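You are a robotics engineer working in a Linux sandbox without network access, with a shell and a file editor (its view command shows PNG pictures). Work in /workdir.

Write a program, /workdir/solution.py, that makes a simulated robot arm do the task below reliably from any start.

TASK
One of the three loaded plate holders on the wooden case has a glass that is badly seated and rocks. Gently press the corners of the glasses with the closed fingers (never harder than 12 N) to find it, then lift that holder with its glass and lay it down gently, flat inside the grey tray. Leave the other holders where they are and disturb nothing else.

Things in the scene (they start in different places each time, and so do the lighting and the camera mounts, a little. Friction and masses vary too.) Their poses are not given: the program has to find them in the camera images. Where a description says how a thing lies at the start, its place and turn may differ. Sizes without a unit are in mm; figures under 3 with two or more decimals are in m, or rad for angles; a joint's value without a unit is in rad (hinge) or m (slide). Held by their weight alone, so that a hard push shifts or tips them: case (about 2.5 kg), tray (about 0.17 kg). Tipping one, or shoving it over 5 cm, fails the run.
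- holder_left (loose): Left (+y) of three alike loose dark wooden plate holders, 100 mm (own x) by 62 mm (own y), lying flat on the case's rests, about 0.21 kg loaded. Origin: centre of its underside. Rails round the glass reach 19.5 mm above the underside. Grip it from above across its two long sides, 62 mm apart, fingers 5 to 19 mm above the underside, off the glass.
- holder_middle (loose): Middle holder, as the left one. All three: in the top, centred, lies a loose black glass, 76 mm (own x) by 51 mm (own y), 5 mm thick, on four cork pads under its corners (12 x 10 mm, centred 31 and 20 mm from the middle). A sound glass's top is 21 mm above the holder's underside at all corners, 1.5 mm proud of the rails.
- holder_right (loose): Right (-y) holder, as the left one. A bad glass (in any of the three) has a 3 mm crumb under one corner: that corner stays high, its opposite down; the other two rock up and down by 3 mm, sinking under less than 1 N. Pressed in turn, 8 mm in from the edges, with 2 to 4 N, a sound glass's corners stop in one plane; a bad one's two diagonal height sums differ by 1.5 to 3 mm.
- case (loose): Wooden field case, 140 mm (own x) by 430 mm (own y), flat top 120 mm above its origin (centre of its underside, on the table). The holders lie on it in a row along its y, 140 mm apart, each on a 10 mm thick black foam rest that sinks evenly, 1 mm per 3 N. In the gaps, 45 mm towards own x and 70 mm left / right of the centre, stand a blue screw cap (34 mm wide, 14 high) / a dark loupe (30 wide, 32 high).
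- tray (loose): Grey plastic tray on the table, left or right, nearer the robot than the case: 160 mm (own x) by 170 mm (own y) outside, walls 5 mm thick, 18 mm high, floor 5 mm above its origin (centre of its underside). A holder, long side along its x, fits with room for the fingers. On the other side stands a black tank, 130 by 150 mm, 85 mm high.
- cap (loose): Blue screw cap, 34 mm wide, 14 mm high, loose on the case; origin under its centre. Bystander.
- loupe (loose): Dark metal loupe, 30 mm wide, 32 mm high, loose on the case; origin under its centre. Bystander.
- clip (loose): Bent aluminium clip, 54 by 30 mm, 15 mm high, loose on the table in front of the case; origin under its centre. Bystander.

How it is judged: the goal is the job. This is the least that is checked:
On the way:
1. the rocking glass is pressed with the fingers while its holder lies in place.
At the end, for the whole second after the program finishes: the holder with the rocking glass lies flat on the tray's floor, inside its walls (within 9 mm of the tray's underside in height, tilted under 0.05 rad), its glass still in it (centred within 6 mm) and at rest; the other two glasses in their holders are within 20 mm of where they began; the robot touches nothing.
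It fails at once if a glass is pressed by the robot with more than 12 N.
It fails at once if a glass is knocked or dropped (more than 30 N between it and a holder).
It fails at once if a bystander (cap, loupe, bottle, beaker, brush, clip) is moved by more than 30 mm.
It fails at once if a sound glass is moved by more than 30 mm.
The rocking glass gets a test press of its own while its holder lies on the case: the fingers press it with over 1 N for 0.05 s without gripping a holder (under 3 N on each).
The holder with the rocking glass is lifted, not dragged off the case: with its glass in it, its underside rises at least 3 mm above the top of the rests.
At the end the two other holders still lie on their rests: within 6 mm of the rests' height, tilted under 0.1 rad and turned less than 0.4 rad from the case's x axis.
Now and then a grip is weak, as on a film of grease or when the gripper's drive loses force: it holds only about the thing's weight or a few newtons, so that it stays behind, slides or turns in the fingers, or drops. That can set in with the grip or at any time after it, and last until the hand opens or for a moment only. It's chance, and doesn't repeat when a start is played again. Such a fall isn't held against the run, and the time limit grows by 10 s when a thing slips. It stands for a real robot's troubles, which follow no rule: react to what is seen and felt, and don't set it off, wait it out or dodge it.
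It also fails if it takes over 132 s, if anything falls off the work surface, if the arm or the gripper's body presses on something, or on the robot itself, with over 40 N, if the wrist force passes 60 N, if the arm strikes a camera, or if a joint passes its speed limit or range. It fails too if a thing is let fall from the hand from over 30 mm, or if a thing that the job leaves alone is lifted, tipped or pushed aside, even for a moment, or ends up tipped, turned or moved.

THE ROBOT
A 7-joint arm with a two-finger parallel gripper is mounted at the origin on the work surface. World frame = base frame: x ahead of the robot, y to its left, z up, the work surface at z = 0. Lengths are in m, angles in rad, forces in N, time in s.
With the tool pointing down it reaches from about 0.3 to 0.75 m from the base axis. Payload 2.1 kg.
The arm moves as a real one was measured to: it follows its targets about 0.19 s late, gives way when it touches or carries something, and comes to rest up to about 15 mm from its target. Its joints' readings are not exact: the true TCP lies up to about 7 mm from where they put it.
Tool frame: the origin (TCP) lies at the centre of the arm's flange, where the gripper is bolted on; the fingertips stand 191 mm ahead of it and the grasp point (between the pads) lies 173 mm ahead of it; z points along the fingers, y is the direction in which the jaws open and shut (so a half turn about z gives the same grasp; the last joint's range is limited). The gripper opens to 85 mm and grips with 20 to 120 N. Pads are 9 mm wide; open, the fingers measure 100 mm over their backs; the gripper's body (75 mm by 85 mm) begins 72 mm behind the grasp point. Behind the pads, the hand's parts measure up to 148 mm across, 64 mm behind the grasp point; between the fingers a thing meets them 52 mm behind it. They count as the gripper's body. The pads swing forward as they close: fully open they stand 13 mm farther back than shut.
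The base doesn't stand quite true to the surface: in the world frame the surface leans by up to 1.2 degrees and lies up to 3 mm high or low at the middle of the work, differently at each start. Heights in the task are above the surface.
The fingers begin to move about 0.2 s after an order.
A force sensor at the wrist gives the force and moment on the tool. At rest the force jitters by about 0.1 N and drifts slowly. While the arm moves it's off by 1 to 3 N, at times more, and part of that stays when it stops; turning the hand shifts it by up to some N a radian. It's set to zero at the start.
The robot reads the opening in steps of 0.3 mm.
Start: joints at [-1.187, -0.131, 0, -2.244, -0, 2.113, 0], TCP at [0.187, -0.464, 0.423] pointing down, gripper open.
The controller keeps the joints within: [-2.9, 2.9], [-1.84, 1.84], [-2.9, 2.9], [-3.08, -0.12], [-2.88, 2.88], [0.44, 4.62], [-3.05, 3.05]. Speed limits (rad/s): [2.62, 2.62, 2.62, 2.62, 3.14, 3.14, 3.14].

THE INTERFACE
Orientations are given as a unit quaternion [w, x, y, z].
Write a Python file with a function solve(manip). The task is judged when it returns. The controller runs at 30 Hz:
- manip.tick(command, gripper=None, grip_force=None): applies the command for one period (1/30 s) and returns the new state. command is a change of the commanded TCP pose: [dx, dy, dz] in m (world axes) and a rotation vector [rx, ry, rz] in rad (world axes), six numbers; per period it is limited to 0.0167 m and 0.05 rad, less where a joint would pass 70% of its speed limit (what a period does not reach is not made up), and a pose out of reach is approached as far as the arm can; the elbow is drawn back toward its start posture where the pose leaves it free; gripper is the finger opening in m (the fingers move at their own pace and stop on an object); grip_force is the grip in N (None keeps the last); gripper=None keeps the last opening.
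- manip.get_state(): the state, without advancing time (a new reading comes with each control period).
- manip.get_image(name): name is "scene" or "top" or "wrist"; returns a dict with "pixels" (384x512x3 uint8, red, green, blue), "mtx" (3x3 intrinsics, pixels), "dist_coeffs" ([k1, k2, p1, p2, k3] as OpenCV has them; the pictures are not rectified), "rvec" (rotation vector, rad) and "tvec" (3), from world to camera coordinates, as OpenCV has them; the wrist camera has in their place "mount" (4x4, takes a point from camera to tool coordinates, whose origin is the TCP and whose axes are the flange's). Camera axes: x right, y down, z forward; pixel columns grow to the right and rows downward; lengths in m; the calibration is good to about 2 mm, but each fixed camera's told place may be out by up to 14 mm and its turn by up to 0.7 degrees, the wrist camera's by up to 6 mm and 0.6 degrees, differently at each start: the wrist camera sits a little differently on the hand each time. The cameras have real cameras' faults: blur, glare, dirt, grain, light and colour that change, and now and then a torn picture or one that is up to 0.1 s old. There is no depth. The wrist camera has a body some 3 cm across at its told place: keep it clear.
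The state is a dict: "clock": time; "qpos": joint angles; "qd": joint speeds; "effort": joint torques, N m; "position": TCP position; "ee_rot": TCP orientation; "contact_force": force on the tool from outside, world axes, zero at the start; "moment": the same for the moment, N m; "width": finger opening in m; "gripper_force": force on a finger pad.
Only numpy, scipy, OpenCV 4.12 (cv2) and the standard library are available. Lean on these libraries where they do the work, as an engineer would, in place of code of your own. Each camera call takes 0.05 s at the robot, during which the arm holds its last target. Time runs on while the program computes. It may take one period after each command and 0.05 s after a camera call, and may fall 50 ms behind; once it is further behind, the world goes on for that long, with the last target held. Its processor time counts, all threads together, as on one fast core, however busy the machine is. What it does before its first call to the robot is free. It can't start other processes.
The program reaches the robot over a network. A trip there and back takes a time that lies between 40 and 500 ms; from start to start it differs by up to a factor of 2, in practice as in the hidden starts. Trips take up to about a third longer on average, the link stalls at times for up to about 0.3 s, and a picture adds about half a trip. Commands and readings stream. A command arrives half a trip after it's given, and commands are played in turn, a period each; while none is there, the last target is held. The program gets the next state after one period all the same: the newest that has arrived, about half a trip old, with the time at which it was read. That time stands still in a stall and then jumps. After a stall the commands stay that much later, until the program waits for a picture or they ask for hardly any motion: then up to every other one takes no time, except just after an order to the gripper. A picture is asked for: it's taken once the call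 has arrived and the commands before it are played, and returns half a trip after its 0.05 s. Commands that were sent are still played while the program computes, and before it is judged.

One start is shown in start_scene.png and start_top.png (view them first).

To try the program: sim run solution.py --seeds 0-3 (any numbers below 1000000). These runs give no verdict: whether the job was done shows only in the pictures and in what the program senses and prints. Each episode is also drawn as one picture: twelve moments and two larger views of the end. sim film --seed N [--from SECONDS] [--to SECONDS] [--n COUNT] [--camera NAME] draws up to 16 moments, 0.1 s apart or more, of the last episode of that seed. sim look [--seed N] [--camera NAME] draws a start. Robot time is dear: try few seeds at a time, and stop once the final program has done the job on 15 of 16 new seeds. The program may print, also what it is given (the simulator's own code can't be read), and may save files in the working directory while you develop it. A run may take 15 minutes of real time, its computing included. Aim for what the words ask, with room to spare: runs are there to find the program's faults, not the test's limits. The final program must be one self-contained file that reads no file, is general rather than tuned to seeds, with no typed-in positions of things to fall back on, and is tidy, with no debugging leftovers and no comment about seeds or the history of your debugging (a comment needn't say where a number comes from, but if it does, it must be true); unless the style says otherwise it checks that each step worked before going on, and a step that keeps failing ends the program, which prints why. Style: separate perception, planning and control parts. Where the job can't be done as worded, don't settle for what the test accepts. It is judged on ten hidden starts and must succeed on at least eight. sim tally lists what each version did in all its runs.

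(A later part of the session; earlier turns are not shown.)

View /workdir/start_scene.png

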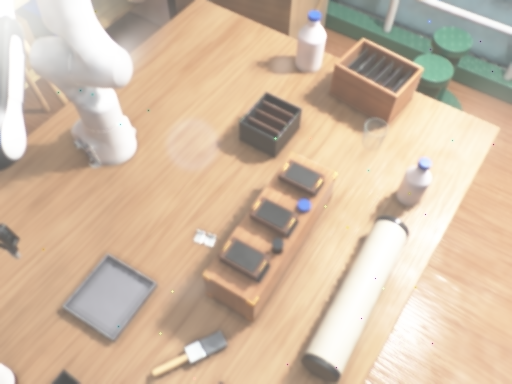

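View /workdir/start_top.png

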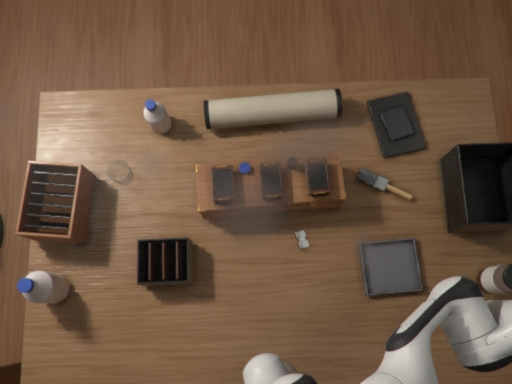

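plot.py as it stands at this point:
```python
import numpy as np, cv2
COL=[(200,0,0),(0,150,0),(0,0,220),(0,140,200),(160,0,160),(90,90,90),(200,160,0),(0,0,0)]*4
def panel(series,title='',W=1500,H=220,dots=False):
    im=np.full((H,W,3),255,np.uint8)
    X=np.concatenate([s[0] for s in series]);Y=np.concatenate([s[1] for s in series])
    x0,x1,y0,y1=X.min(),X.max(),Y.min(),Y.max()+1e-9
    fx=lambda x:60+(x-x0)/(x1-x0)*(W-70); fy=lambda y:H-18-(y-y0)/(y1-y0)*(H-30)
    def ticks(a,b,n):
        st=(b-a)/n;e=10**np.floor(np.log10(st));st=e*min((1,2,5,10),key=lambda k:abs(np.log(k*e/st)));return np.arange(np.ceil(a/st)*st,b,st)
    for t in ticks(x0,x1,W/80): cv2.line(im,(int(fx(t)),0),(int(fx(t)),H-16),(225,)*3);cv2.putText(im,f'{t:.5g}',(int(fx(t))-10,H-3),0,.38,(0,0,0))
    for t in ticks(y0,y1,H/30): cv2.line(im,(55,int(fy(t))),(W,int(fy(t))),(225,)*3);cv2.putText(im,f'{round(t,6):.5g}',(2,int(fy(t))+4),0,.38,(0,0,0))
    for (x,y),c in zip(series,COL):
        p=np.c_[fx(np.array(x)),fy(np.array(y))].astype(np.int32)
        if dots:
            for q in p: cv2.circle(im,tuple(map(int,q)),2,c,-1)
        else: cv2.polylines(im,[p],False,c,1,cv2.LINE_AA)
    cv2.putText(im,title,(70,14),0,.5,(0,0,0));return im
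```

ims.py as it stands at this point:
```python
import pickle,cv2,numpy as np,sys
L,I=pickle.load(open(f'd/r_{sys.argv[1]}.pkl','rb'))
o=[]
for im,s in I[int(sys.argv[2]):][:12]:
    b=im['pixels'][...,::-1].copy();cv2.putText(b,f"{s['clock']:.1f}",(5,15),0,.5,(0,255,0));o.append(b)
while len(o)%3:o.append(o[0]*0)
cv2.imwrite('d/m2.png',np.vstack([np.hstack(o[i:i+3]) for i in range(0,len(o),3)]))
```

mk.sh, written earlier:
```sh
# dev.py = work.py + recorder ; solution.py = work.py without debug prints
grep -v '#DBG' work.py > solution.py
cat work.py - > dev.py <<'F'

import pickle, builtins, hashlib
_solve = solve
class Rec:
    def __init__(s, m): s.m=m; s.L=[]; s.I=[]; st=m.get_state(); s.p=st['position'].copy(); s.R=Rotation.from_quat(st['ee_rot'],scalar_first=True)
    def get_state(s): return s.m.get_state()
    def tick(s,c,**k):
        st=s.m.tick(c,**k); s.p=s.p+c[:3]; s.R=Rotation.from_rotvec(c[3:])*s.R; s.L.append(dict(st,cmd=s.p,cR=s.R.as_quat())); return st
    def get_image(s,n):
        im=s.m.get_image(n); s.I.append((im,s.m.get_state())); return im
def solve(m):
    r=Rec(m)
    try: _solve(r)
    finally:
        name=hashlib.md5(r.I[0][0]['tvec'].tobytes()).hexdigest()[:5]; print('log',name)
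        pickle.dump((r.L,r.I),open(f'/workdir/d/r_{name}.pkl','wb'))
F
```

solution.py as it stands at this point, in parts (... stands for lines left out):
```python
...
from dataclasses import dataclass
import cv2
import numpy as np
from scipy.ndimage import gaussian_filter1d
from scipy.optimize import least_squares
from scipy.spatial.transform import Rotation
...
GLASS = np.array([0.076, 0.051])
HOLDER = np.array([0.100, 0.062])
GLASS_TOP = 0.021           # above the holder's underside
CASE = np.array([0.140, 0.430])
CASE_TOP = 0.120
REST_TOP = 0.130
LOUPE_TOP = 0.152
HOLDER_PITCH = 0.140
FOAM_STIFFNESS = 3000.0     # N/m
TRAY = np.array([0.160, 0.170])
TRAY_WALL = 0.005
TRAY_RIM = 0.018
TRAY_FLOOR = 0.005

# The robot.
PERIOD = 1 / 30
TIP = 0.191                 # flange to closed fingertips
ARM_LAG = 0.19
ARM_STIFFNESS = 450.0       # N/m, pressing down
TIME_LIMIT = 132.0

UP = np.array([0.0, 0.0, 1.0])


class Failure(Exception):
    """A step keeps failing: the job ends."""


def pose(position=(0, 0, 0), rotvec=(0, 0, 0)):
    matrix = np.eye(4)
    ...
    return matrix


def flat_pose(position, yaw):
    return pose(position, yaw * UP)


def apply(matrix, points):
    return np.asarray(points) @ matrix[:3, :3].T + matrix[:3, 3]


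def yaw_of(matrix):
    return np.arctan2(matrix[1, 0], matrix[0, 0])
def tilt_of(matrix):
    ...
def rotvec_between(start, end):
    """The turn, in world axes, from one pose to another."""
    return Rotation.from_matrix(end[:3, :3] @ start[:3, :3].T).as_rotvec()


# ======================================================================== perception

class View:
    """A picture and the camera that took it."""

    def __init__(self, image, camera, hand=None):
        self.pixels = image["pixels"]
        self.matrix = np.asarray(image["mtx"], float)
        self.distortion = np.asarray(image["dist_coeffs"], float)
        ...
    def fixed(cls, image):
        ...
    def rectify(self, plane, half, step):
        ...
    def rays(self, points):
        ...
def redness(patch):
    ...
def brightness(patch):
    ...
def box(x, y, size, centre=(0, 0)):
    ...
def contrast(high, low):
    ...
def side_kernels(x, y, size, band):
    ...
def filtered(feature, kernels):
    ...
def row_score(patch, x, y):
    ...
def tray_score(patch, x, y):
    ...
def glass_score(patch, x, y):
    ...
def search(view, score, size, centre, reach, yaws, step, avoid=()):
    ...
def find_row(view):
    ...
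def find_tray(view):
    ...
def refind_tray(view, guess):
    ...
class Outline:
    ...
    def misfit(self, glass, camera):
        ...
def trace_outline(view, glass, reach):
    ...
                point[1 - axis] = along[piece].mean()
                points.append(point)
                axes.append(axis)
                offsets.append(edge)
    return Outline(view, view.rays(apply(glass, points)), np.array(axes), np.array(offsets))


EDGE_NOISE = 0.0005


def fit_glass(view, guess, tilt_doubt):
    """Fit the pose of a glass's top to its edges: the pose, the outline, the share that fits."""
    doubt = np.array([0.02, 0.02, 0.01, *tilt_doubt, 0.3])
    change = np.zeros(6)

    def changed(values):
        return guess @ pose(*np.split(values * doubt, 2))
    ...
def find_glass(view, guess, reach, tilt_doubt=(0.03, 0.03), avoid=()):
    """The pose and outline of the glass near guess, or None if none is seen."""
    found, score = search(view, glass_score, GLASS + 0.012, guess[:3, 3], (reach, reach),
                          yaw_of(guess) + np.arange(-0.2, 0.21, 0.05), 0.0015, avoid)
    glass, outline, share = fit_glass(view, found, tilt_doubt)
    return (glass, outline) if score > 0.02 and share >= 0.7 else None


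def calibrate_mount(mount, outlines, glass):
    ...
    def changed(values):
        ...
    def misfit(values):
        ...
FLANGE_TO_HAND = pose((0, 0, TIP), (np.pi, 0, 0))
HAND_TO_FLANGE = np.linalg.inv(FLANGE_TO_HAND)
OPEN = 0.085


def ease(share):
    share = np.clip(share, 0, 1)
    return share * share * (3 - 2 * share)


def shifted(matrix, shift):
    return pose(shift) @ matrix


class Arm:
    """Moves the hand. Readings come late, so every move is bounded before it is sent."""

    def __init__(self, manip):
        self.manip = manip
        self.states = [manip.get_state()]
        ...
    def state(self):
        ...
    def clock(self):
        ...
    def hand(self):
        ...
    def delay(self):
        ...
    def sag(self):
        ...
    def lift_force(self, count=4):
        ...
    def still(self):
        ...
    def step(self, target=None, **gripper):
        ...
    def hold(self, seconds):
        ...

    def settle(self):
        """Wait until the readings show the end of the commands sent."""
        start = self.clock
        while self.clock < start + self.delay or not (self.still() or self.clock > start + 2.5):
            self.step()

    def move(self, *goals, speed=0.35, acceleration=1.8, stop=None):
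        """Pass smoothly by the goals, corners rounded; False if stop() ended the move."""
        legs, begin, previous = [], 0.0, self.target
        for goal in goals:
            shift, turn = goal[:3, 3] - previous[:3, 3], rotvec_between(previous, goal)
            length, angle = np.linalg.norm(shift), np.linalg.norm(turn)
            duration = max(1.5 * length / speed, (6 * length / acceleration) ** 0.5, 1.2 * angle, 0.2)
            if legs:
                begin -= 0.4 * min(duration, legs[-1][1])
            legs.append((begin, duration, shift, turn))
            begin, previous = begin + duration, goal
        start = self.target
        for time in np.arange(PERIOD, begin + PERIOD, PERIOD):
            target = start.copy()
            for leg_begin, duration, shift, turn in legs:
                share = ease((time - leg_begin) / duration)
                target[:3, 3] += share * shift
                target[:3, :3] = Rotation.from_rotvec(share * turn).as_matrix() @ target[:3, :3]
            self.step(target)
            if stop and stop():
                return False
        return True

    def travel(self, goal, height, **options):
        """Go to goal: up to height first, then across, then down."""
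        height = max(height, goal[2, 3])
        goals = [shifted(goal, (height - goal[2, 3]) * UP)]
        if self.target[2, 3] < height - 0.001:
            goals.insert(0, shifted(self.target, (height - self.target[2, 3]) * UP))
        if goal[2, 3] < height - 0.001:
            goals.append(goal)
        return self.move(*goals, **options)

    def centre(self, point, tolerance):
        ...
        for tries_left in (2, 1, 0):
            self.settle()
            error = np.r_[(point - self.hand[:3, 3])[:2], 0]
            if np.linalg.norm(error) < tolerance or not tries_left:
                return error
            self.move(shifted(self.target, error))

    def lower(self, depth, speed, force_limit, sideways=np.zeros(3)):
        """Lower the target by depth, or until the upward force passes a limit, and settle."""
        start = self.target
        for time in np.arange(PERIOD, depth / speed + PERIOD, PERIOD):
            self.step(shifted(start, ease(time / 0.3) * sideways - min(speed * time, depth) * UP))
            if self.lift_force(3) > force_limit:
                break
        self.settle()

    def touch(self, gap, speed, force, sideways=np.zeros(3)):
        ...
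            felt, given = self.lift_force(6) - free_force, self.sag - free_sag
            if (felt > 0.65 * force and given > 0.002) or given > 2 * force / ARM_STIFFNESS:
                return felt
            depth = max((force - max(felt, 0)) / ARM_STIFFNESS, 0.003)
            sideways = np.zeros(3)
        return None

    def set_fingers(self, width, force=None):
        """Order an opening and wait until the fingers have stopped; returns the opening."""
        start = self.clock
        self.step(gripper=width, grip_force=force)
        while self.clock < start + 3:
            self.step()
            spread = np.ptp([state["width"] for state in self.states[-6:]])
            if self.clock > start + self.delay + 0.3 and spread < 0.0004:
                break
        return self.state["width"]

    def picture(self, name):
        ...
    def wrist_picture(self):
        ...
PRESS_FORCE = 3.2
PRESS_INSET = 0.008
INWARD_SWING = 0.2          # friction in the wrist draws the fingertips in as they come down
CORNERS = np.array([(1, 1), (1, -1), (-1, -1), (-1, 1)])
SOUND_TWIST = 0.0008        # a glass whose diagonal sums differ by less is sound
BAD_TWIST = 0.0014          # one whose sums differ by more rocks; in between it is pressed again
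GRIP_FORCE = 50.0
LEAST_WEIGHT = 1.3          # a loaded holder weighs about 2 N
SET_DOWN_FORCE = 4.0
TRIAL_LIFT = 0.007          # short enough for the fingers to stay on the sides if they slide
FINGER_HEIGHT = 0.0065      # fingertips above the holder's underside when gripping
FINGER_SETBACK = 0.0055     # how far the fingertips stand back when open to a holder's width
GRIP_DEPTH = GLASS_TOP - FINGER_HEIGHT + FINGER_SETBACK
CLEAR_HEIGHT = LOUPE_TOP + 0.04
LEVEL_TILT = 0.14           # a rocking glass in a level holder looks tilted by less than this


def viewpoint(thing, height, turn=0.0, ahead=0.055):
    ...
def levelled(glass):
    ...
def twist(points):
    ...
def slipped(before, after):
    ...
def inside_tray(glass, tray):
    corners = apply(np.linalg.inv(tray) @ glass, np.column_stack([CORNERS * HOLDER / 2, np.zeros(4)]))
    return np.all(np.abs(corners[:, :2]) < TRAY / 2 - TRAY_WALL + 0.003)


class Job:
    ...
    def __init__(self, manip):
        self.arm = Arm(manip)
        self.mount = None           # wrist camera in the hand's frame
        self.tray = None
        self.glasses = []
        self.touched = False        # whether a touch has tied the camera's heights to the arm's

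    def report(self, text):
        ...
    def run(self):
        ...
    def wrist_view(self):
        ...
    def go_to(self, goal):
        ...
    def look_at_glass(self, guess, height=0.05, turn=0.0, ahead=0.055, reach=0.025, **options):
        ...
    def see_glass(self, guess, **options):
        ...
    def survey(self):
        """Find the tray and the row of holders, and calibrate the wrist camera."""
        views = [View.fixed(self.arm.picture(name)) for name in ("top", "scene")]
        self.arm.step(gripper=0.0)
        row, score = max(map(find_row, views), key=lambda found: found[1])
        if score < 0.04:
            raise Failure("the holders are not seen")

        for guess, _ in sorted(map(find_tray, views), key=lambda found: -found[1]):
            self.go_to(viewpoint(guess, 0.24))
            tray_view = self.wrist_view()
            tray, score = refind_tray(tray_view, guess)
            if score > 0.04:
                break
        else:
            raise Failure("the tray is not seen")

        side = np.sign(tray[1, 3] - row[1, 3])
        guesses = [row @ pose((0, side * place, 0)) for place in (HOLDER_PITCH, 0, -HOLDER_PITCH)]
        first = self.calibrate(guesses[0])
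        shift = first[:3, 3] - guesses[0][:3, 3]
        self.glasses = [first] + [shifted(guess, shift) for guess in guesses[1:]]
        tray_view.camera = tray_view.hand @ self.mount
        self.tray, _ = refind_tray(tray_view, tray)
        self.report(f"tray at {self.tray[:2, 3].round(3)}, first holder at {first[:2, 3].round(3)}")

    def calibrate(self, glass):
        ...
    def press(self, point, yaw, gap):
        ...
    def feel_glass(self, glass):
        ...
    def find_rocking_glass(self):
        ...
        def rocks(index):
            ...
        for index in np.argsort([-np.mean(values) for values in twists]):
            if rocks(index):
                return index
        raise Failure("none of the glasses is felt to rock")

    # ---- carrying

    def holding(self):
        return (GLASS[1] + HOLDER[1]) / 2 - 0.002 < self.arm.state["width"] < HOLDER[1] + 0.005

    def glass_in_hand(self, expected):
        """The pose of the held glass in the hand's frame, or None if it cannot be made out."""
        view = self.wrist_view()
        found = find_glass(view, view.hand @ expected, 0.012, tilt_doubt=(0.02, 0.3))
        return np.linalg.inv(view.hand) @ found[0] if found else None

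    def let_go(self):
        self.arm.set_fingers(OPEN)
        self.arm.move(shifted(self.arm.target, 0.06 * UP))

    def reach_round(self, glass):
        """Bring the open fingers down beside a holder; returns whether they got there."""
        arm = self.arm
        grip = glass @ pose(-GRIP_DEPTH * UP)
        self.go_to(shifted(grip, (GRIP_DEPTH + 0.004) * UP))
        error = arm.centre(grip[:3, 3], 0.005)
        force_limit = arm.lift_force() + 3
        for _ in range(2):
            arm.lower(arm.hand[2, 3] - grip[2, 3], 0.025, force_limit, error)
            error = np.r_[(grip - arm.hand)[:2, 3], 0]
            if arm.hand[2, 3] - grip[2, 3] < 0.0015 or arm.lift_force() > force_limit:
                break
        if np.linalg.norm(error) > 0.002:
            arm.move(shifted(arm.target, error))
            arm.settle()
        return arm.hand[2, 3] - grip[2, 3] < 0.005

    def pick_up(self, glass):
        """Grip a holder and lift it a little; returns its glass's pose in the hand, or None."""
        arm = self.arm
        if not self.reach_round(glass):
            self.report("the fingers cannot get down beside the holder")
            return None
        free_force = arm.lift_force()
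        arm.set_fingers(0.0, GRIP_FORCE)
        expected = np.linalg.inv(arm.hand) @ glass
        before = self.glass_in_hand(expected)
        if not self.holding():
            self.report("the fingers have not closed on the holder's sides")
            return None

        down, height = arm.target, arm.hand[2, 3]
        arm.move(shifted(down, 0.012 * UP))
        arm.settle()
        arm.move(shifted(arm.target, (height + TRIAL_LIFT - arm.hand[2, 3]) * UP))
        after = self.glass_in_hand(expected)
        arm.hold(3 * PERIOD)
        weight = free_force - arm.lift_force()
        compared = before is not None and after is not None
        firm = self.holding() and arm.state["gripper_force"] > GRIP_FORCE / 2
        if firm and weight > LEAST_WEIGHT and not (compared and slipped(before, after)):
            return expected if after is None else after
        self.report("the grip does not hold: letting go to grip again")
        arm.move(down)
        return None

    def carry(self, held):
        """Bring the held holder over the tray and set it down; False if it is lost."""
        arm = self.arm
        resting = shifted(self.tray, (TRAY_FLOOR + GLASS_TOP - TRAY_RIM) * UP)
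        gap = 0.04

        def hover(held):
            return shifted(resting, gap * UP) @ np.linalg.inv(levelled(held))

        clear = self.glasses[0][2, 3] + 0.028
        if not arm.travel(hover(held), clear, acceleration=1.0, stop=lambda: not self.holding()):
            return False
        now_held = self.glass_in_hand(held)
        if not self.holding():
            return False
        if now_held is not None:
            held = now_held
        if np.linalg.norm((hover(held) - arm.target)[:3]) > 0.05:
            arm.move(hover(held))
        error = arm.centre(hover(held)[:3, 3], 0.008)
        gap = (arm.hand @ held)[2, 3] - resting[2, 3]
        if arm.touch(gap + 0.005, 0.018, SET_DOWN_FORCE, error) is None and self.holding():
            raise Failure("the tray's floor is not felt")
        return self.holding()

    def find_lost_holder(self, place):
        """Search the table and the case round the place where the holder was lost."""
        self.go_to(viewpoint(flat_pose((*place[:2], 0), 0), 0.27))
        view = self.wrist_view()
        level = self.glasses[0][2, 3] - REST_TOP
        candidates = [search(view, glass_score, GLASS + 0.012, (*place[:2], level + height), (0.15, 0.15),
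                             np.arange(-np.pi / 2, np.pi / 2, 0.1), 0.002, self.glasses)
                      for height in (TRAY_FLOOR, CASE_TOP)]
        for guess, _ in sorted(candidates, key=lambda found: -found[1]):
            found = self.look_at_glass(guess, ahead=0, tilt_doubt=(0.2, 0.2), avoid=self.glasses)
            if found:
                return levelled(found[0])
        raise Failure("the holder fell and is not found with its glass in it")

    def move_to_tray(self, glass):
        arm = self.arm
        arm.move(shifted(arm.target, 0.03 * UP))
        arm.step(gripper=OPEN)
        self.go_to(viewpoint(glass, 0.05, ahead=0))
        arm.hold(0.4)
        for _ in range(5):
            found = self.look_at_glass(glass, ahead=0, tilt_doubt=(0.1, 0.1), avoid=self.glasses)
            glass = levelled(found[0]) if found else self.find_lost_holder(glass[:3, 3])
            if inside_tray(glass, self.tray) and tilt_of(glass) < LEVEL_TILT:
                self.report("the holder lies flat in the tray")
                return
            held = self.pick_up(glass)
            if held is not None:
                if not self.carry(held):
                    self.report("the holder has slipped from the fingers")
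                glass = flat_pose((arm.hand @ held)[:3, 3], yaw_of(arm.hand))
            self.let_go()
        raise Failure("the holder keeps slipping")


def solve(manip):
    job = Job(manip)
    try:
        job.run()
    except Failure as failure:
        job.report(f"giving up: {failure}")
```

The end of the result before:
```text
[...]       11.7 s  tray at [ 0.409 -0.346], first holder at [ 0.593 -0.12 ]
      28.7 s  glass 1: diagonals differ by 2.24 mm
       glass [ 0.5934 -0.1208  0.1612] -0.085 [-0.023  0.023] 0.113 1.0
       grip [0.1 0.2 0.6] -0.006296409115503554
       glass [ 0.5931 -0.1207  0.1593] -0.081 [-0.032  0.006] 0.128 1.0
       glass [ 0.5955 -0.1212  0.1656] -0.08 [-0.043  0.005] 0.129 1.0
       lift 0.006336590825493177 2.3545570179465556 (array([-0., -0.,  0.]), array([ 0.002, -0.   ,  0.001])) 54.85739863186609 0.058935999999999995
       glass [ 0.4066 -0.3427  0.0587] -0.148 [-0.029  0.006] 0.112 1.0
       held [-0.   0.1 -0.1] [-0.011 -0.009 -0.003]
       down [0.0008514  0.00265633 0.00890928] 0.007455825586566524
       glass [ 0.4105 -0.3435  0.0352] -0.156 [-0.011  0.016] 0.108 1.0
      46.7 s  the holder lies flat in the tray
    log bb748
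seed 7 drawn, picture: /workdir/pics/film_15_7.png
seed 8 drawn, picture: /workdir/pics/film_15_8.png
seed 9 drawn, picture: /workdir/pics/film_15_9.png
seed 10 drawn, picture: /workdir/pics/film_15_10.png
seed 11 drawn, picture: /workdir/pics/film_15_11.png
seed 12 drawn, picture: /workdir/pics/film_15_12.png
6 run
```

```bash
cd /workdir; cat > p3.py <<'E'
import pickle,sys
from plot import *
from scipy.spatial.transform import Rotation as Rot
L,I=pickle.load(open(f'd/r_{sys.argv[1]}.pkl','rb'))[:2]
g=lambda k:np.array([l[k] for l in L])
t=g('clock');R=Rot.from_quat(g('ee_rot'),scalar_first=True);tip=(g('position')+R.apply([0,0,.191]))*1e3;ct=(g('cmd')+Rot.from_quat(g('cR')).apply([0,0,.191]))*1e3
m=(t>float(sys.argv[2]))&(t<float(sys.argv[3]));S=lambda *A:[(t[m],a[m]) for a in A]
cv2.imwrite('d/m.png',np.vstack([panel(S(tip[:,2],ct[:,2]),'z'),panel(S(*g('contact_force').T),'F'),panel(S(g('gripper_force'),g('width')*1e3),'grip force, width'),panel(S(*tip[:,:2].T),'xy')]))
E
python3 p3.py 47d38 34 62; python3 ims.py 47d38 4
```

View /workdir/d/m.png

View /workdir/d/m2.png

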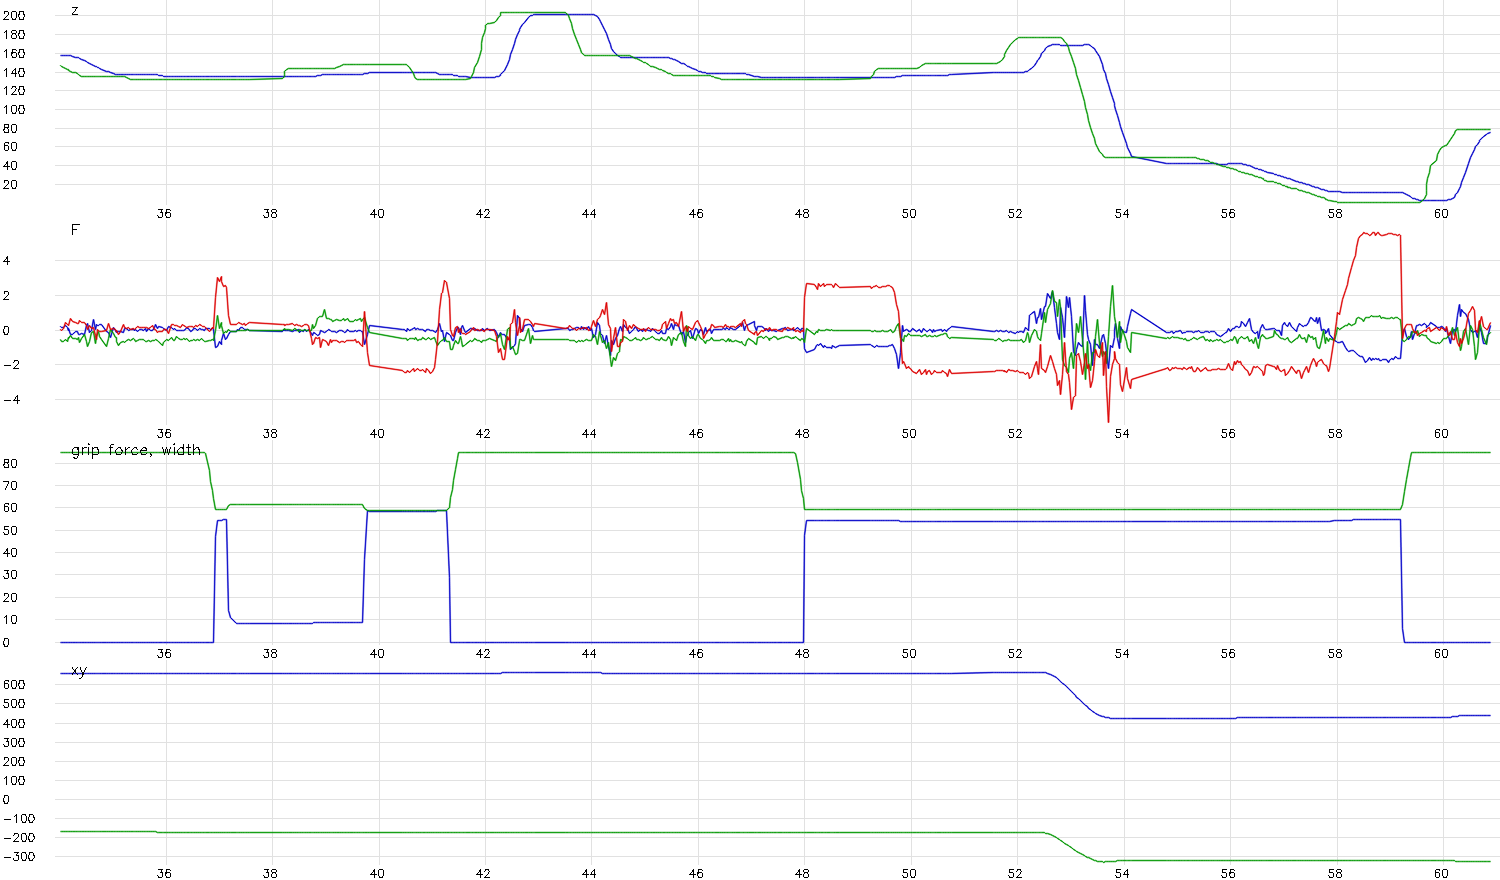

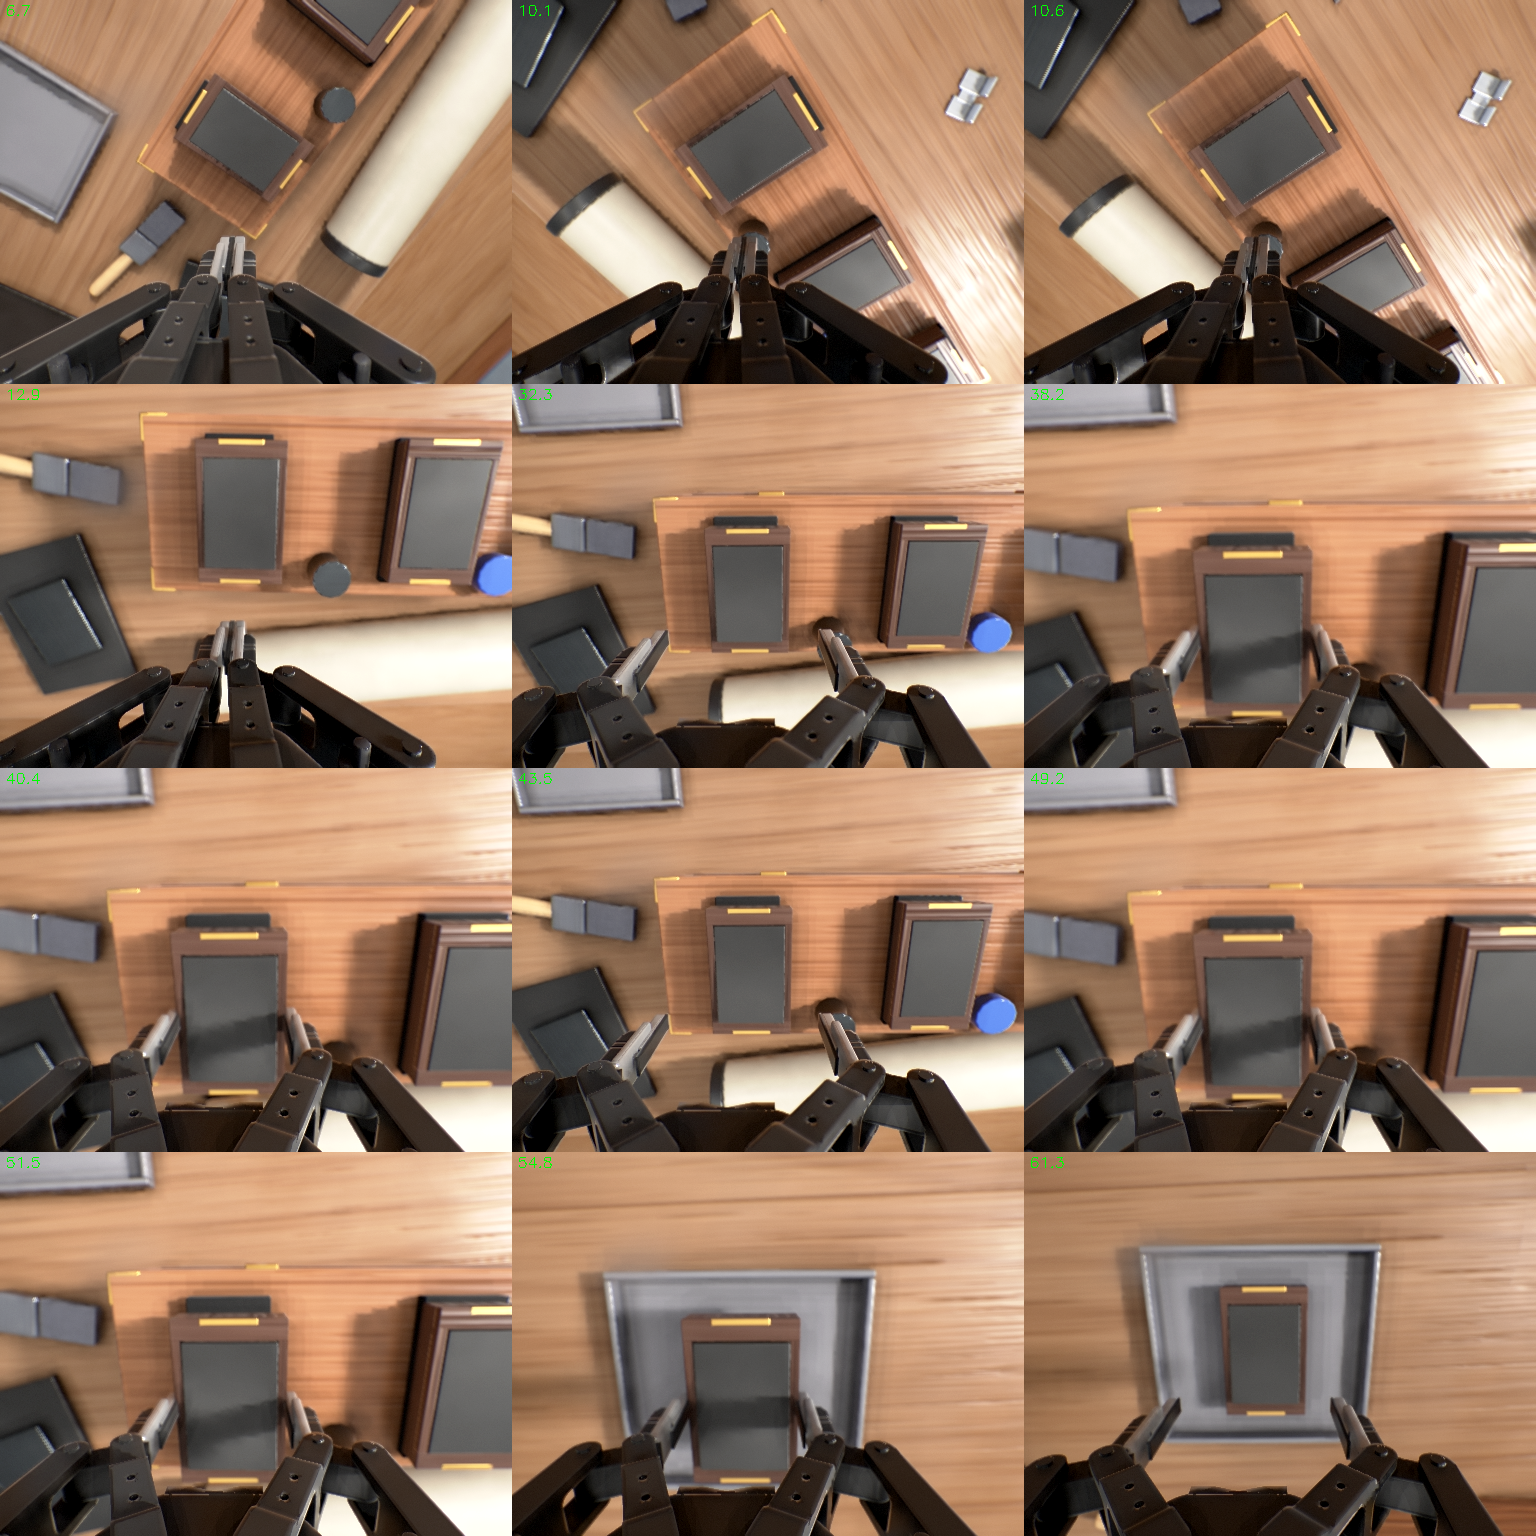

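```bash
cd /workdir; python3 - <<'E'
s=open('work.py').read()
def rep(a,b):
    global s
    assert s.count(a)==1,a
    s=s.replace(a,b)
def between(a,b,new):
    global s
    i=s.index(a);j=s.index(b,i);s=s[:i]+new+s[j:]
rep("TIME_LIMIT = 132.0\n","")
rep("UP = np.array([0.0, 0.0, 1.0])\n","UP = np.array([0.0, 0.0, 1.0])\nNO_SHIFT = np.zeros(3)\n")
rep("acceleration=1.8, stop=None):","acceleration=1.8, stop=never):")
rep("if stop and stop():","if stop():")
rep("def shifted(matrix, shift):\n    return pose(shift) @ matrix\n","def never():\n    return False\n")
rep("def apply(matrix","def shifted(matrix, shift):\n    return pose(shift) @ matrix\n\n\ndef apply(matrix")
rep("def travel(self, goal, height, **options):","def travel(self, goal, height):")
rep("        return self.move(*goals, **options)","        self.move(*goals)")
between("    def lower(","    def set_fingers",'''    def lower(self, depth, speed, force_limit, sideways=NO_SHIFT, stop=never):
        """Lower the target by depth, or until the upward force passes a limit, and settle."""
        start = self.target
        for time in np.arange(PERIOD, depth / speed + PERIOD, PERIOD):
            self.step(shifted(start, ease(time / 0.3) * sideways - min(speed * time, depth) * UP))
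            if self.lift_force(3) > force_limit or stop():
                break
        self.settle()

    def touch(self, gap, speed, force, sideways=NO_SHIFT, stop=never):
        """From rest, press with about force on what lies about gap below.

        Returns the force reached, or None if nothing is met. Contact has to show both in the
        force and in the arm giving way, as the force alone shifts while the arm moves.
        """
        free_force, free_sag = self.lift_force(), self.sag
        depth = gap + force / ARM_STIFFNESS
        for _ in range(5):
            self.lower(depth, speed, free_force + 0.7 * force, sideways, stop)
            self.hold(2 * PERIOD)
            if stop():
                break
            felt, given = self.lift_force(6) - free_force, self.sag - free_sag
            if (felt > 0.65 * force and given > 0.002) or given > 2 * force / ARM_STIFFNESS:
                return felt
            depth = max((force - max(felt, 0)) / ARM_STIFFNESS, 0.003)
            sideways = NO_SHIFT
        return None

''')
rep("TRAY / 2 - TRAY_WALL + 0.003)","TRAY / 2 - TRAY_WALL + 0.002)")
rep("        self.tray = None\n","        self.tray = None            # pose of its rim\n")
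between("    def holding(self)","    def glass_in_hand",'''    def empty_handed(self):
        """Whether the fingers are anywhere but on a holder's long sides."""
        return not GLASS[1] + 0.004 < self.arm.state["width"] < HOLDER[1] + 0.005

    def gripped_firmly(self, since):
        pads = [state["gripper_force"] for state in self.arm.states if state["clock"] >= since]
        return not self.empty_handed() and min(pads) > GRIP_FORCE / 2

''')
between("    def let_go(self)","def solve(",'''    def let_go(self):
        self.arm.set_fingers(OPEN)
        self.arm.move(shifted(self.arm.target, 0.06 * UP))

    def reach_round(self, glass):
        """Bring the open fingers down beside a holder; returns whether they got there."""
        arm = self.arm
        grip = glass @ pose(-GRIP_DEPTH * UP)
        above = shifted(grip, (GRIP_DEPTH + 0.004) * UP)
        blocked = arm.lift_force() + 6
        arm.move(shifted(above, (arm.target[2, 3] - above[2, 3]) * UP))
        if not arm.move(above, speed=0.07, stop=lambda: arm.lift_force() > blocked):
            return False
        error = arm.centre(grip[:3, 3], 0.005)
        force_limit = arm.lift_force() + 3
        for _ in range(2):
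            arm.lower(arm.hand[2, 3] - grip[2, 3], 0.025, force_limit, error)
            error = np.r_[(grip - arm.hand)[:2, 3], 0]
            if arm.hand[2, 3] - grip[2, 3] < 0.0015 or arm.lift_force() > force_limit:
                break
        if np.linalg.norm(error) > 0.002:
            arm.move(shifted(arm.target, error))
            arm.settle()
        print('   grip', np.round((arm.hand - grip)[:3, 3] * 1e3, 1), arm.lift_force() - force_limit + 3)  #DBG
        return arm.hand[2, 3] - grip[2, 3] < 0.005

    def pick_up(self, glass):
        """Grip a holder and lift it a little; returns its glass's pose in the hand, or None."""
        arm = self.arm
        if not self.reach_round(glass):
            self.report("the fingers cannot get down beside the holder")
            return None
        free_force = arm.lift_force()
        arm.set_fingers(0.0, GRIP_FORCE)
        closed = arm.clock
        expected = np.linalg.inv(arm.hand) @ glass
        before = self.glass_in_hand(expected)
        if not self.gripped_firmly(closed):
            self.report("the fingers have no firm grip on the holder's sides")
            return None

        down, height = arm.target, arm.hand[2, 3]
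        arm.move(shifted(down, 0.012 * UP))
        arm.settle()
        arm.move(shifted(arm.target, (height + TRIAL_LIFT - arm.hand[2, 3]) * UP))
        after = self.glass_in_hand(expected)
        arm.hold(3 * PERIOD)
        weight = free_force - arm.lift_force()
        moved = before is not None and after is not None and slipped(before, after)
        print('   lift', arm.hand[2, 3] - height, weight, before is not None and after is not None and (np.round((after - before)[:3, 3] * 1e3, 1), rotvec_between(before, after).round(3)), arm.state['gripper_force'], arm.state['width'])  #DBG
        if self.gripped_firmly(closed) and weight > LEAST_WEIGHT and not moved:
            return expected if after is None else after
        self.report("the grip does not hold: setting the holder back")
        if not self.empty_handed():
            arm.move(down)
        return None

    def over_tray(self, held):
        """The hand pose that has the held holder level, a little above the tray's middle."""
        glass = shifted(self.tray, (TRAY_FLOOR + SET_DOWN_GAP + GLASS_TOP - TRAY_RIM) * UP)
        return glass @ np.linalg.inv(levelled(held))

    def carry(self, held):
        """Bring the held holder over the tray, not over the other glasses; False if it is lost."""
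        arm = self.arm
        goal = self.over_tray(held)
        height = max(glass[2, 3] for glass in self.glasses) + 0.028
        way = [shifted(arm.target, (height - arm.target[2, 3]) * UP)]
        if arm.target[2, 3] > CASE_TOP / 2:
            way.append(shifted(way[0], -0.08 * self.glasses[0][:3, 0]))
        way += [shifted(goal, (height - goal[2, 3]) * UP), goal]
        return arm.move(*way, acceleration=1.2, stop=self.empty_handed)

    def set_down(self, held):
        """Lower the held holder until the tray's floor bears it; False if it is lost."""
        arm = self.arm
        seen = self.glass_in_hand(held)
        if self.empty_handed():
            return False
        print('   held', seen is not None and (np.round((seen - held)[:3, 3] * 1e3, 1), rotvec_between(held, seen).round(3)))  #DBG
        if seen is not None and slipped(held, seen):
            self.report("the holder has shifted in the fingers: allowing for it")
            held = seen
            arm.move(self.over_tray(held), acceleration=0.5)
        above = self.over_tray(held)[:3, 3]
        error = arm.centre(above, 0.008)
        gap = arm.hand[2, 3] - above[2] + SET_DOWN_GAP
        force = arm.touch(gap + 0.005, 0.016, SET_DOWN_FORCE, error, self.empty_handed)
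        if self.empty_handed():
            return False
        if force is None:
            raise Failure("the tray's floor is not felt")
        print('   down', arm.hand[:3, 3] - above + SET_DOWN_GAP * UP, arm.sag, force)  #DBG
        arm.move(shifted(arm.target, max(force - SET_DOWN_FORCE, 0) / ARM_STIFFNESS * UP))
        return True

    def find_holder(self, guess):
        """The pose of the holder's glass, with the fingers open: at guess, or else round about."""
        found = self.look_at_glass(guess, ahead=0, tilt_doubt=(0.1, 0.1), avoid=self.glasses)
        return levelled(found[0]) if found else self.find_fallen_holder(guess[:2, 3])

    def find_fallen_holder(self, place):
        """Search the table, the tray and the case round a place, from above all of them."""
        self.go_to(flat_pose((*place, 0.25), 0))
        view = self.wrist_view()
        if np.linalg.norm(place - self.tray[:2, 3]) < TRAY[0]:
            tray, score = refind_tray(view, self.tray)
            print('   tray', np.round((tray - self.tray)[:3, 3], 4), score)  #DBG
            if score > 2 * LEAST_SCORE:
                self.tray = tray
        level = self.glasses[0][2, 3] - REST_TOP
        candidates = [search(view, glass_score, GLASS + 0.012, (*place, level + height), (0.15, 0.15),
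                             np.arange(-np.pi / 2, np.pi / 2, 0.1), 0.002, self.glasses)
                      for height in (TRAY_FLOOR, REST_TOP)]
        print('   cand', [(g[:3, 3].round(3), round(yaw_of(g), 2), c) for g, c in candidates])  #DBG
        for guess, _ in sorted(candidates, key=lambda found: -found[1]):
            found = self.look_at_glass(guess, height=max(CLEAR_HEIGHT - guess[2, 3], 0.05), ahead=0,
                                       tilt_doubt=(0.15, 0.15), avoid=self.glasses)
            if found:
                return levelled(found[0])
        raise Failure("the holder is not found lying with its glass in it")

    def move_to_tray(self, glass):
        """Pick and place the holder, afresh after each slip, until it is seen flat in the tray."""
        arm = self.arm
        arm.move(shifted(arm.target, 0.03 * UP))
        arm.step(gripper=OPEN)
        arm.hold(0.4)
        glass = self.find_holder(glass)
        for _ in range(5):
            held = self.pick_up(glass)
            if held is None:
                self.let_go()
                glass = self.find_holder(glass)
            elif self.carry(held) and self.set_down(held):
                glass = flat_pose((arm.hand @ held)[:3, 3], yaw_of(self.tray))
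                self.let_go()
                glass = self.find_holder(glass)
            else:
                self.report("the holder has fallen from the fingers")
                place = arm.hand[:2, 3]
                arm.move(shifted(arm.target, 0.03 * UP))
                arm.step(gripper=OPEN)
                glass = self.find_fallen_holder(place)
            if inside_tray(glass, self.tray) and tilt_of(glass) < LEVEL_TILT:
                self.report("the holder lies flat in the tray")
                return
        raise Failure("five tries have not got the holder into the tray")


''')
rep("SET_DOWN_FORCE = 4.0\n","SET_DOWN_FORCE = 4.0\nSET_DOWN_GAP = 0.04         # above the tray's floor, where the slow descent begins\n")
rep("if score < 0.04:","if score < LEAST_SCORE:")
rep("if score > 0.04:","if score > LEAST_SCORE:")
rep("if score > 0.02 and share","if score > LEAST_SCORE / 2 and share")
rep("EDGE_NOISE = 0.0005\n\n\n","")
rep("class View:","LEAST_SCORE = 0.04          # a search that scores less has not found its thing\nEDGE_NOISE = 0.0005\n\n\nclass View:")
rep("""        job.report(f"giving up: {failure}")
""","""        job.report(f"giving up: {failure}")
        job.arm.move(shifted(job.arm.target, 0.03 * UP))
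""")
open('work.py','w').write(s)
E
sh mk.sh
cat > mkdrop.sh <<'E'
cat dev.py - > drop.py <<F

def _quick(self):
    g=self.glasses[0]; p=self.press(g[:3,3],yaw_of(g),0.02); r=(p[2]-g[2,3])*UP
    self.mount=shifted(self.mount,r); self.glasses=[shifted(x,r) for x in self.glasses]; return $1
Job.find_rocking_glass=_quick
_carry=Job.carry
def carry(self,held):
    if getattr(self,'done',0): return _carry(self,held)
    self.done=1; arm=self.arm; step=arm.step; fired=[]
    def st(target=None,**k):
        d=np.linalg.norm(arm.target[:2,3]-self.tray[:2,3]); z=arm.target[2,3]
        if not fired and ($2): fired.append(1); k['gripper']=OPEN; print('INJECT',arm.clock,arm.target[:3,3])
        step(target,**k)
    arm.step=st
    return _carry(self,held)
Job.carry=carry
F
E
sh mkdrop.sh 2 "d<0.3"; sim run drop.py --seeds 3-4 | cut -c1-200;  sh mkdrop.sh 1 "d<0.16"; sim run drop.py --seeds 6-7 | cut -c1-200
```

```text
seed 3: ran (53.42 s, 0.18 s of it while the program computed)
  peaks (forces smoothed over 0.04 s; joint_speed as a share of its limit): {'wrist_N': 34.97, 'joint_speed': 0.35}
  printed:
       tray [0.4665 0.3182 0.018 ] [0.4714 0.3366 0.018 ] 0.1779497
       glass [0.652  0.138  0.1584] 0.001 [-0.004 -0.001] 0.13 1.0
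       glass [0.6506 0.14   0.1586] 0.005 [ 0.004 -0.009] 0.136 1.0
       glass [0.6513 0.1397 0.1584] 0.001 [0.008 0.003] 0.156 1.0
       calib [-0.3 -0.9  0. ] [-0.0001  0.0034  0.0009] 0.00019653886736433618 [0.6505035  0.13860709 0.15834615]
      14.0 s  tray at [0.472 0.334], first holder at [0.651 0.139]
       press 19.1083 [-1.2  2.8  0. ] [-0.4   0.36  0.09] 3.29 7.9
       glass [ 0.6623 -0.1402  0.1585] 0.004 [0.017 0.006] 0.144 1.0
       grip [0.4 1.9 0.9] -0.1509681971541239
       glass [ 0.6619 -0.1395  0.1558] 0.01 [0.004 0.002] 0.154 1.0
       glass [ 0.6636 -0.1382  0.1603] 0.012 [-0.005  0.003] 0.16 1.0
       lift 0.004370570804170304 2.2797429210109623 (array([-0.1,  0. ,  0.2]), array([-0.003, -0.001,  0.002])) 55.703294211707544 0.058935999999999995
    INJECT 30.975 [0.54074466 0.04208024 0.18643617]
      31.6 s  the holder has fallen from the fingers
       cand [(array([0.537, 0.136, 0.033]), np.float64(1.13), np.float32(0.13770127)), (array([0.713, 0.079, 0.158]), np.float64(0.73), np.float32(0.030289162))]
       glass [0.5392 0.138  0.0289] 1.111 [-0.001  0.037] 0.133 1.0
      39.0 s  the fingers cannot get down beside the holder
       glass [0.5383 0.1386 0.0281] 1.11 [-0.01   0.021] 0.131 1.0
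      42.4 s  the fingers cannot get down beside the holder
       glass [0.5383 0.1387 0.028 ] 1.109 [0.001 0.019] 0.129 1.0
      45.8 s  the fingers cannot get down beside the holder
       glass [0.5382 0.1385 0.0282] 1.111 [-0.002  0.006] 0.132 1.0
      49.1 s  the fingers cannot get down beside the holder
       glass [0.5381 0.1385 0.0284] 1.107 [-0.012  0.015] 0.131 1.0
      51.5 s  giving up: five tries have not got the holder into the tray
    log 049b6
seed 4: ran (43.34 s, 0.18 s of it while the program computed)
  peaks (forces smoothed over 0.04 s; joint_speed as a share of its limit): {'wrist_N': 5.25, 'joint_speed': 0.55}
  printed:
       tray [ 0.354 -0.222  0.018] [ 0.369 -0.228  0.018] 0.17532781
       glass [ 0.6108 -0.0442  0.1518] -0.091 [0.047 0.004] 0.13 1.0
       glass [ 0.61   -0.0429  0.1528] -0.087 [ 0.068 -0.014] 0.131 1.0
       glass [ 0.6103 -0.0426  0.1523] -0.092 [ 0.069 -0.004] 0.128 1.0
       calib [ 0.2 -1.2 -1.1] [0.002  0.0032 0.0004] 0.0002019427875564108 [ 0.60997355 -0.04363827  0.151399  ]
      12.3 s  tray at [ 0.369 -0.228], first holder at [ 0.61  -0.044]
       press 16.4917 [-0.5  3.2  0. ] [0.56 0.13 5.83] 4.63 9.0
       glass [0.6349 0.232  0.1578] -0.098 [0.019 0.005] 0.149 1.0
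       grip [ 0.6 -1.8  0.9] -0.10168558984031995
       glass [0.6345 0.2312 0.1545] -0.101 [-0.007  0.   ] 0.157 1.0
       glass [0.6357 0.2306 0.1584] -0.101 [-0.017 -0.001] 0.158 1.0
       lift 0.0037936510481402785 2.480713852749496 (array([-0.1,  0. ,  0.1]), array([ 0.001, -0.004,  0.001])) 54.5718126661086 0.058935999999999995
    INJECT 28.375 [0.47971956 0.04878262 0.1852306 ]
      29.0 s  the holder has fallen from the fingers
       cand [(array([0.622, 0.129, 0.032]), np.float64(1.33), np.float32(0.023345068)), (array([ 0.579, -0.045,  0.157]), np.float64(0.03), np.float32(0.07601355))]
       glass [ 0.5716 -0.0437  0.1606] 0.002 [-0.499 -0.299] 0.013 0.54
       glass [ 0.5737 -0.0427  0.1575] 0.007 [0.077 0.189] 0.013 0.58
       glass [ 0.5748 -0.0437  0.1621] 0.138 [0.013 0.238] 0.013 0.54
       glass [0.62   0.1264 0.0382] 1.48 [-0.023  0.087] 0.011 0.75
       glass [0.5904 0.1155 0.055 ] 1.313 [ 0.244 -0.055] 0.008 0.5
       glass [0.6079 0.1188 0.028 ] 1.488 [ 0.057 -0.009] 0.015 0.88
      41.4 s  giving up: the holder is not found lying with its glass in it
    log 14862
seed 3 drawn, picture: /workdir/pics/film_17_3.png
seed 4 drawn, picture: /workdir/pics/film_17_4.png
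2 run
seed 6: ran (48.89 s, 0.35 s of it while the program computed)
  peaks (forces smoothed over 0.04 s; joint_speed as a share of its limit): {'wrist_N': 5.57, 'joint_speed': 0.52}
  printed:
       tray [ 0.3407 -0.3517  0.018 ] [ 0.3494 -0.3478  0.018 ] 0.15645114
       glass [ 0.5641 -0.1586  0.1583] -0.035 [0.003 0.006] 0.082 1.0
       glass [ 0.5609 -0.155   0.1591] -0.034 [0.003 0.001] 0.073 1.0
       glass [ 0.5634 -0.1547  0.1602] -0.04 [0.02  0.002] 0.102 1.0
       calib [-1.4 -2.9 -2.2] [ 0.003   0.0022 -0.0015] 0.0001966252305796376 [ 0.56144298 -0.15757756  0.15656488]
      13.3 s  tray at [ 0.347 -0.351], first holder at [ 0.561 -0.158]
       press 18.9 [-0.2  1.4  0. ] [-0.8  -0.74 -0.2 ] 3.14 7.9
       glass [ 0.5769 -0.0267  0.1586] -0.042 [-0.034 -0.   ] 0.091 1.0
       grip [ 0.1 -0.5  1. ] 0.03072602040308503
       glass [ 0.577  -0.0279  0.1565] -0.049 [-0.032 -0.008] 0.109 1.0
       glass [ 0.5782 -0.0288  0.1606] -0.047 [-0.037  0.004] 0.113 1.0
       lift 0.003909522702300744 2.6495044468105258 (array([0.1, 0.1, 0.2]), array([-0.011,  0.001,  0.002])) 54.8683302567224 0.058935999999999995
    INJECT 31.6333 [ 0.409704   -0.21380109  0.18436212]
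      32.4 s  the holder has fallen from the fingers
       tray [-0.0034  0.0026  0.    ] 0.11388263
       cand [(array([ 0.402, -0.387,  0.031]), np.float64(-1.47), np.float32(0.024955189)), (array([ 0.491, -0.354,  0.156]), np.float64(0.03), np.float32(0.027795296))]
       glass [ 0.5107 -0.3492  0.1703] -0.183 [ 0.125 -0.236] 0.012 0.71
       glass [ 0.4851 -0.3772  0.1792] -0.107 [ 0.138 -0.312] 0.005 0.67
       glass [ 0.5124 -0.3649  0.1626] -0.104 [-0.075  0.39 ] 0.005 0.58
       glass [ 0.4044 -0.3866  0.0373] -1.467 [ 0.01  -0.126] 0.019 0.67
       glass [ 0.404  -0.3845  0.0386] -1.449 [-0.025 -0.003] 0.016 0.96
       glass [ 0.4064 -0.3905  0.018 ] -1.477 [0.064 0.08 ] 0.018 0.75
      46.9 s  giving up: the holder is not found lying with its glass in it
    log 9ff94
seed 7: ran (46.93 s, 0.23 s of it while the program computed)
  peaks (forces smoothed over 0.04 s; joint_speed as a share of its limit): {'wrist_N': 4.71, 'joint_speed': 0.54}
  printed:
       tray [ 0.4195 -0.2955  0.018 ] [ 0.4288 -0.2976  0.018 ] 0.20659915
       glass [ 0.6503 -0.0735  0.1569] -0.064 [0.003 0.008] 0.144 1.0
       glass [ 0.6519 -0.07    0.1574] -0.062 [ 0.012 -0.011] 0.146 1.0
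       glass [ 0.6517 -0.0717  0.1572] -0.065 [0.016 0.001] 0.165 1.0
       calib [-1.2  0.4 -0.8] [ 0.0016  0.0038 -0.0003] 0.00016666368098399754 [ 0.64992215 -0.07110142  0.15628153]
      13.8 s  tray at [ 0.425 -0.295], first holder at [ 0.65  -0.071]
       press 19.2167 [-0.6  1.6  0. ] [-0.55 -1.37  0.76] 3.17 7.7
       glass [0.667  0.068  0.1617] -0.065 [-0.031 -0.025] 0.141 1.0
       grip [ 0.1 -1.   1.2] 0.253192945941072
       glass [0.6667 0.0662 0.1595] -0.07 [-0.035 -0.013] 0.162 1.0
       glass [0.6686 0.0656 0.1645] -0.071 [-0.045 -0.01 ] 0.161 1.0
       lift 0.005085685079437907 2.371513346740544 (array([ 0. , -0. , -0.1]), array([-0.002, -0.003, -0.001])) 54.89273595507257 0.058935999999999995
    INJECT 31.6417 [ 0.48747309 -0.15488719  0.18504436]
      32.3 s  the holder has fallen from the fingers
       tray [-0.0034  0.0026  0.    ] 0.12715119
       cand [(array([ 0.594, -0.351,  0.032]), np.float64(1.33), np.float32(0.032619864)), (array([ 0.538, -0.308,  0.157]), np.float64(0.73), np.float32(0.041940887))]
       glass [ 0.5102 -0.3118  0.1769] 0.445 [0.159 0.315] 0.003 0.46
       glass [ 0.5103 -0.3026  0.1603] 0.425 [-0.055  0.281] 0.004 0.33
       glass [ 0.5157 -0.3072  0.1622] 0.534 [0.112 0.037] 0.004 0.33
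       glass [ 0.6018 -0.3887  0.0557] 1.179 [ 0.194 -0.093] 0.023 0.5
       glass [ 0.5987 -0.3888  0.0678] 1.192 [0.413 0.016] 0.024 0.54
       glass [ 0.6037 -0.3901  0.0773] 1.25 [ 0.531 -0.08 ] 0.021 0.62
      45.0 s  giving up: the holder is not found lying with its glass in it
    log 0ca7f
seed 6 drawn, picture: /workdir/pics/film_19_6.png
seed 7 drawn, picture: /workdir/pics/film_19_7.png
2 run
```

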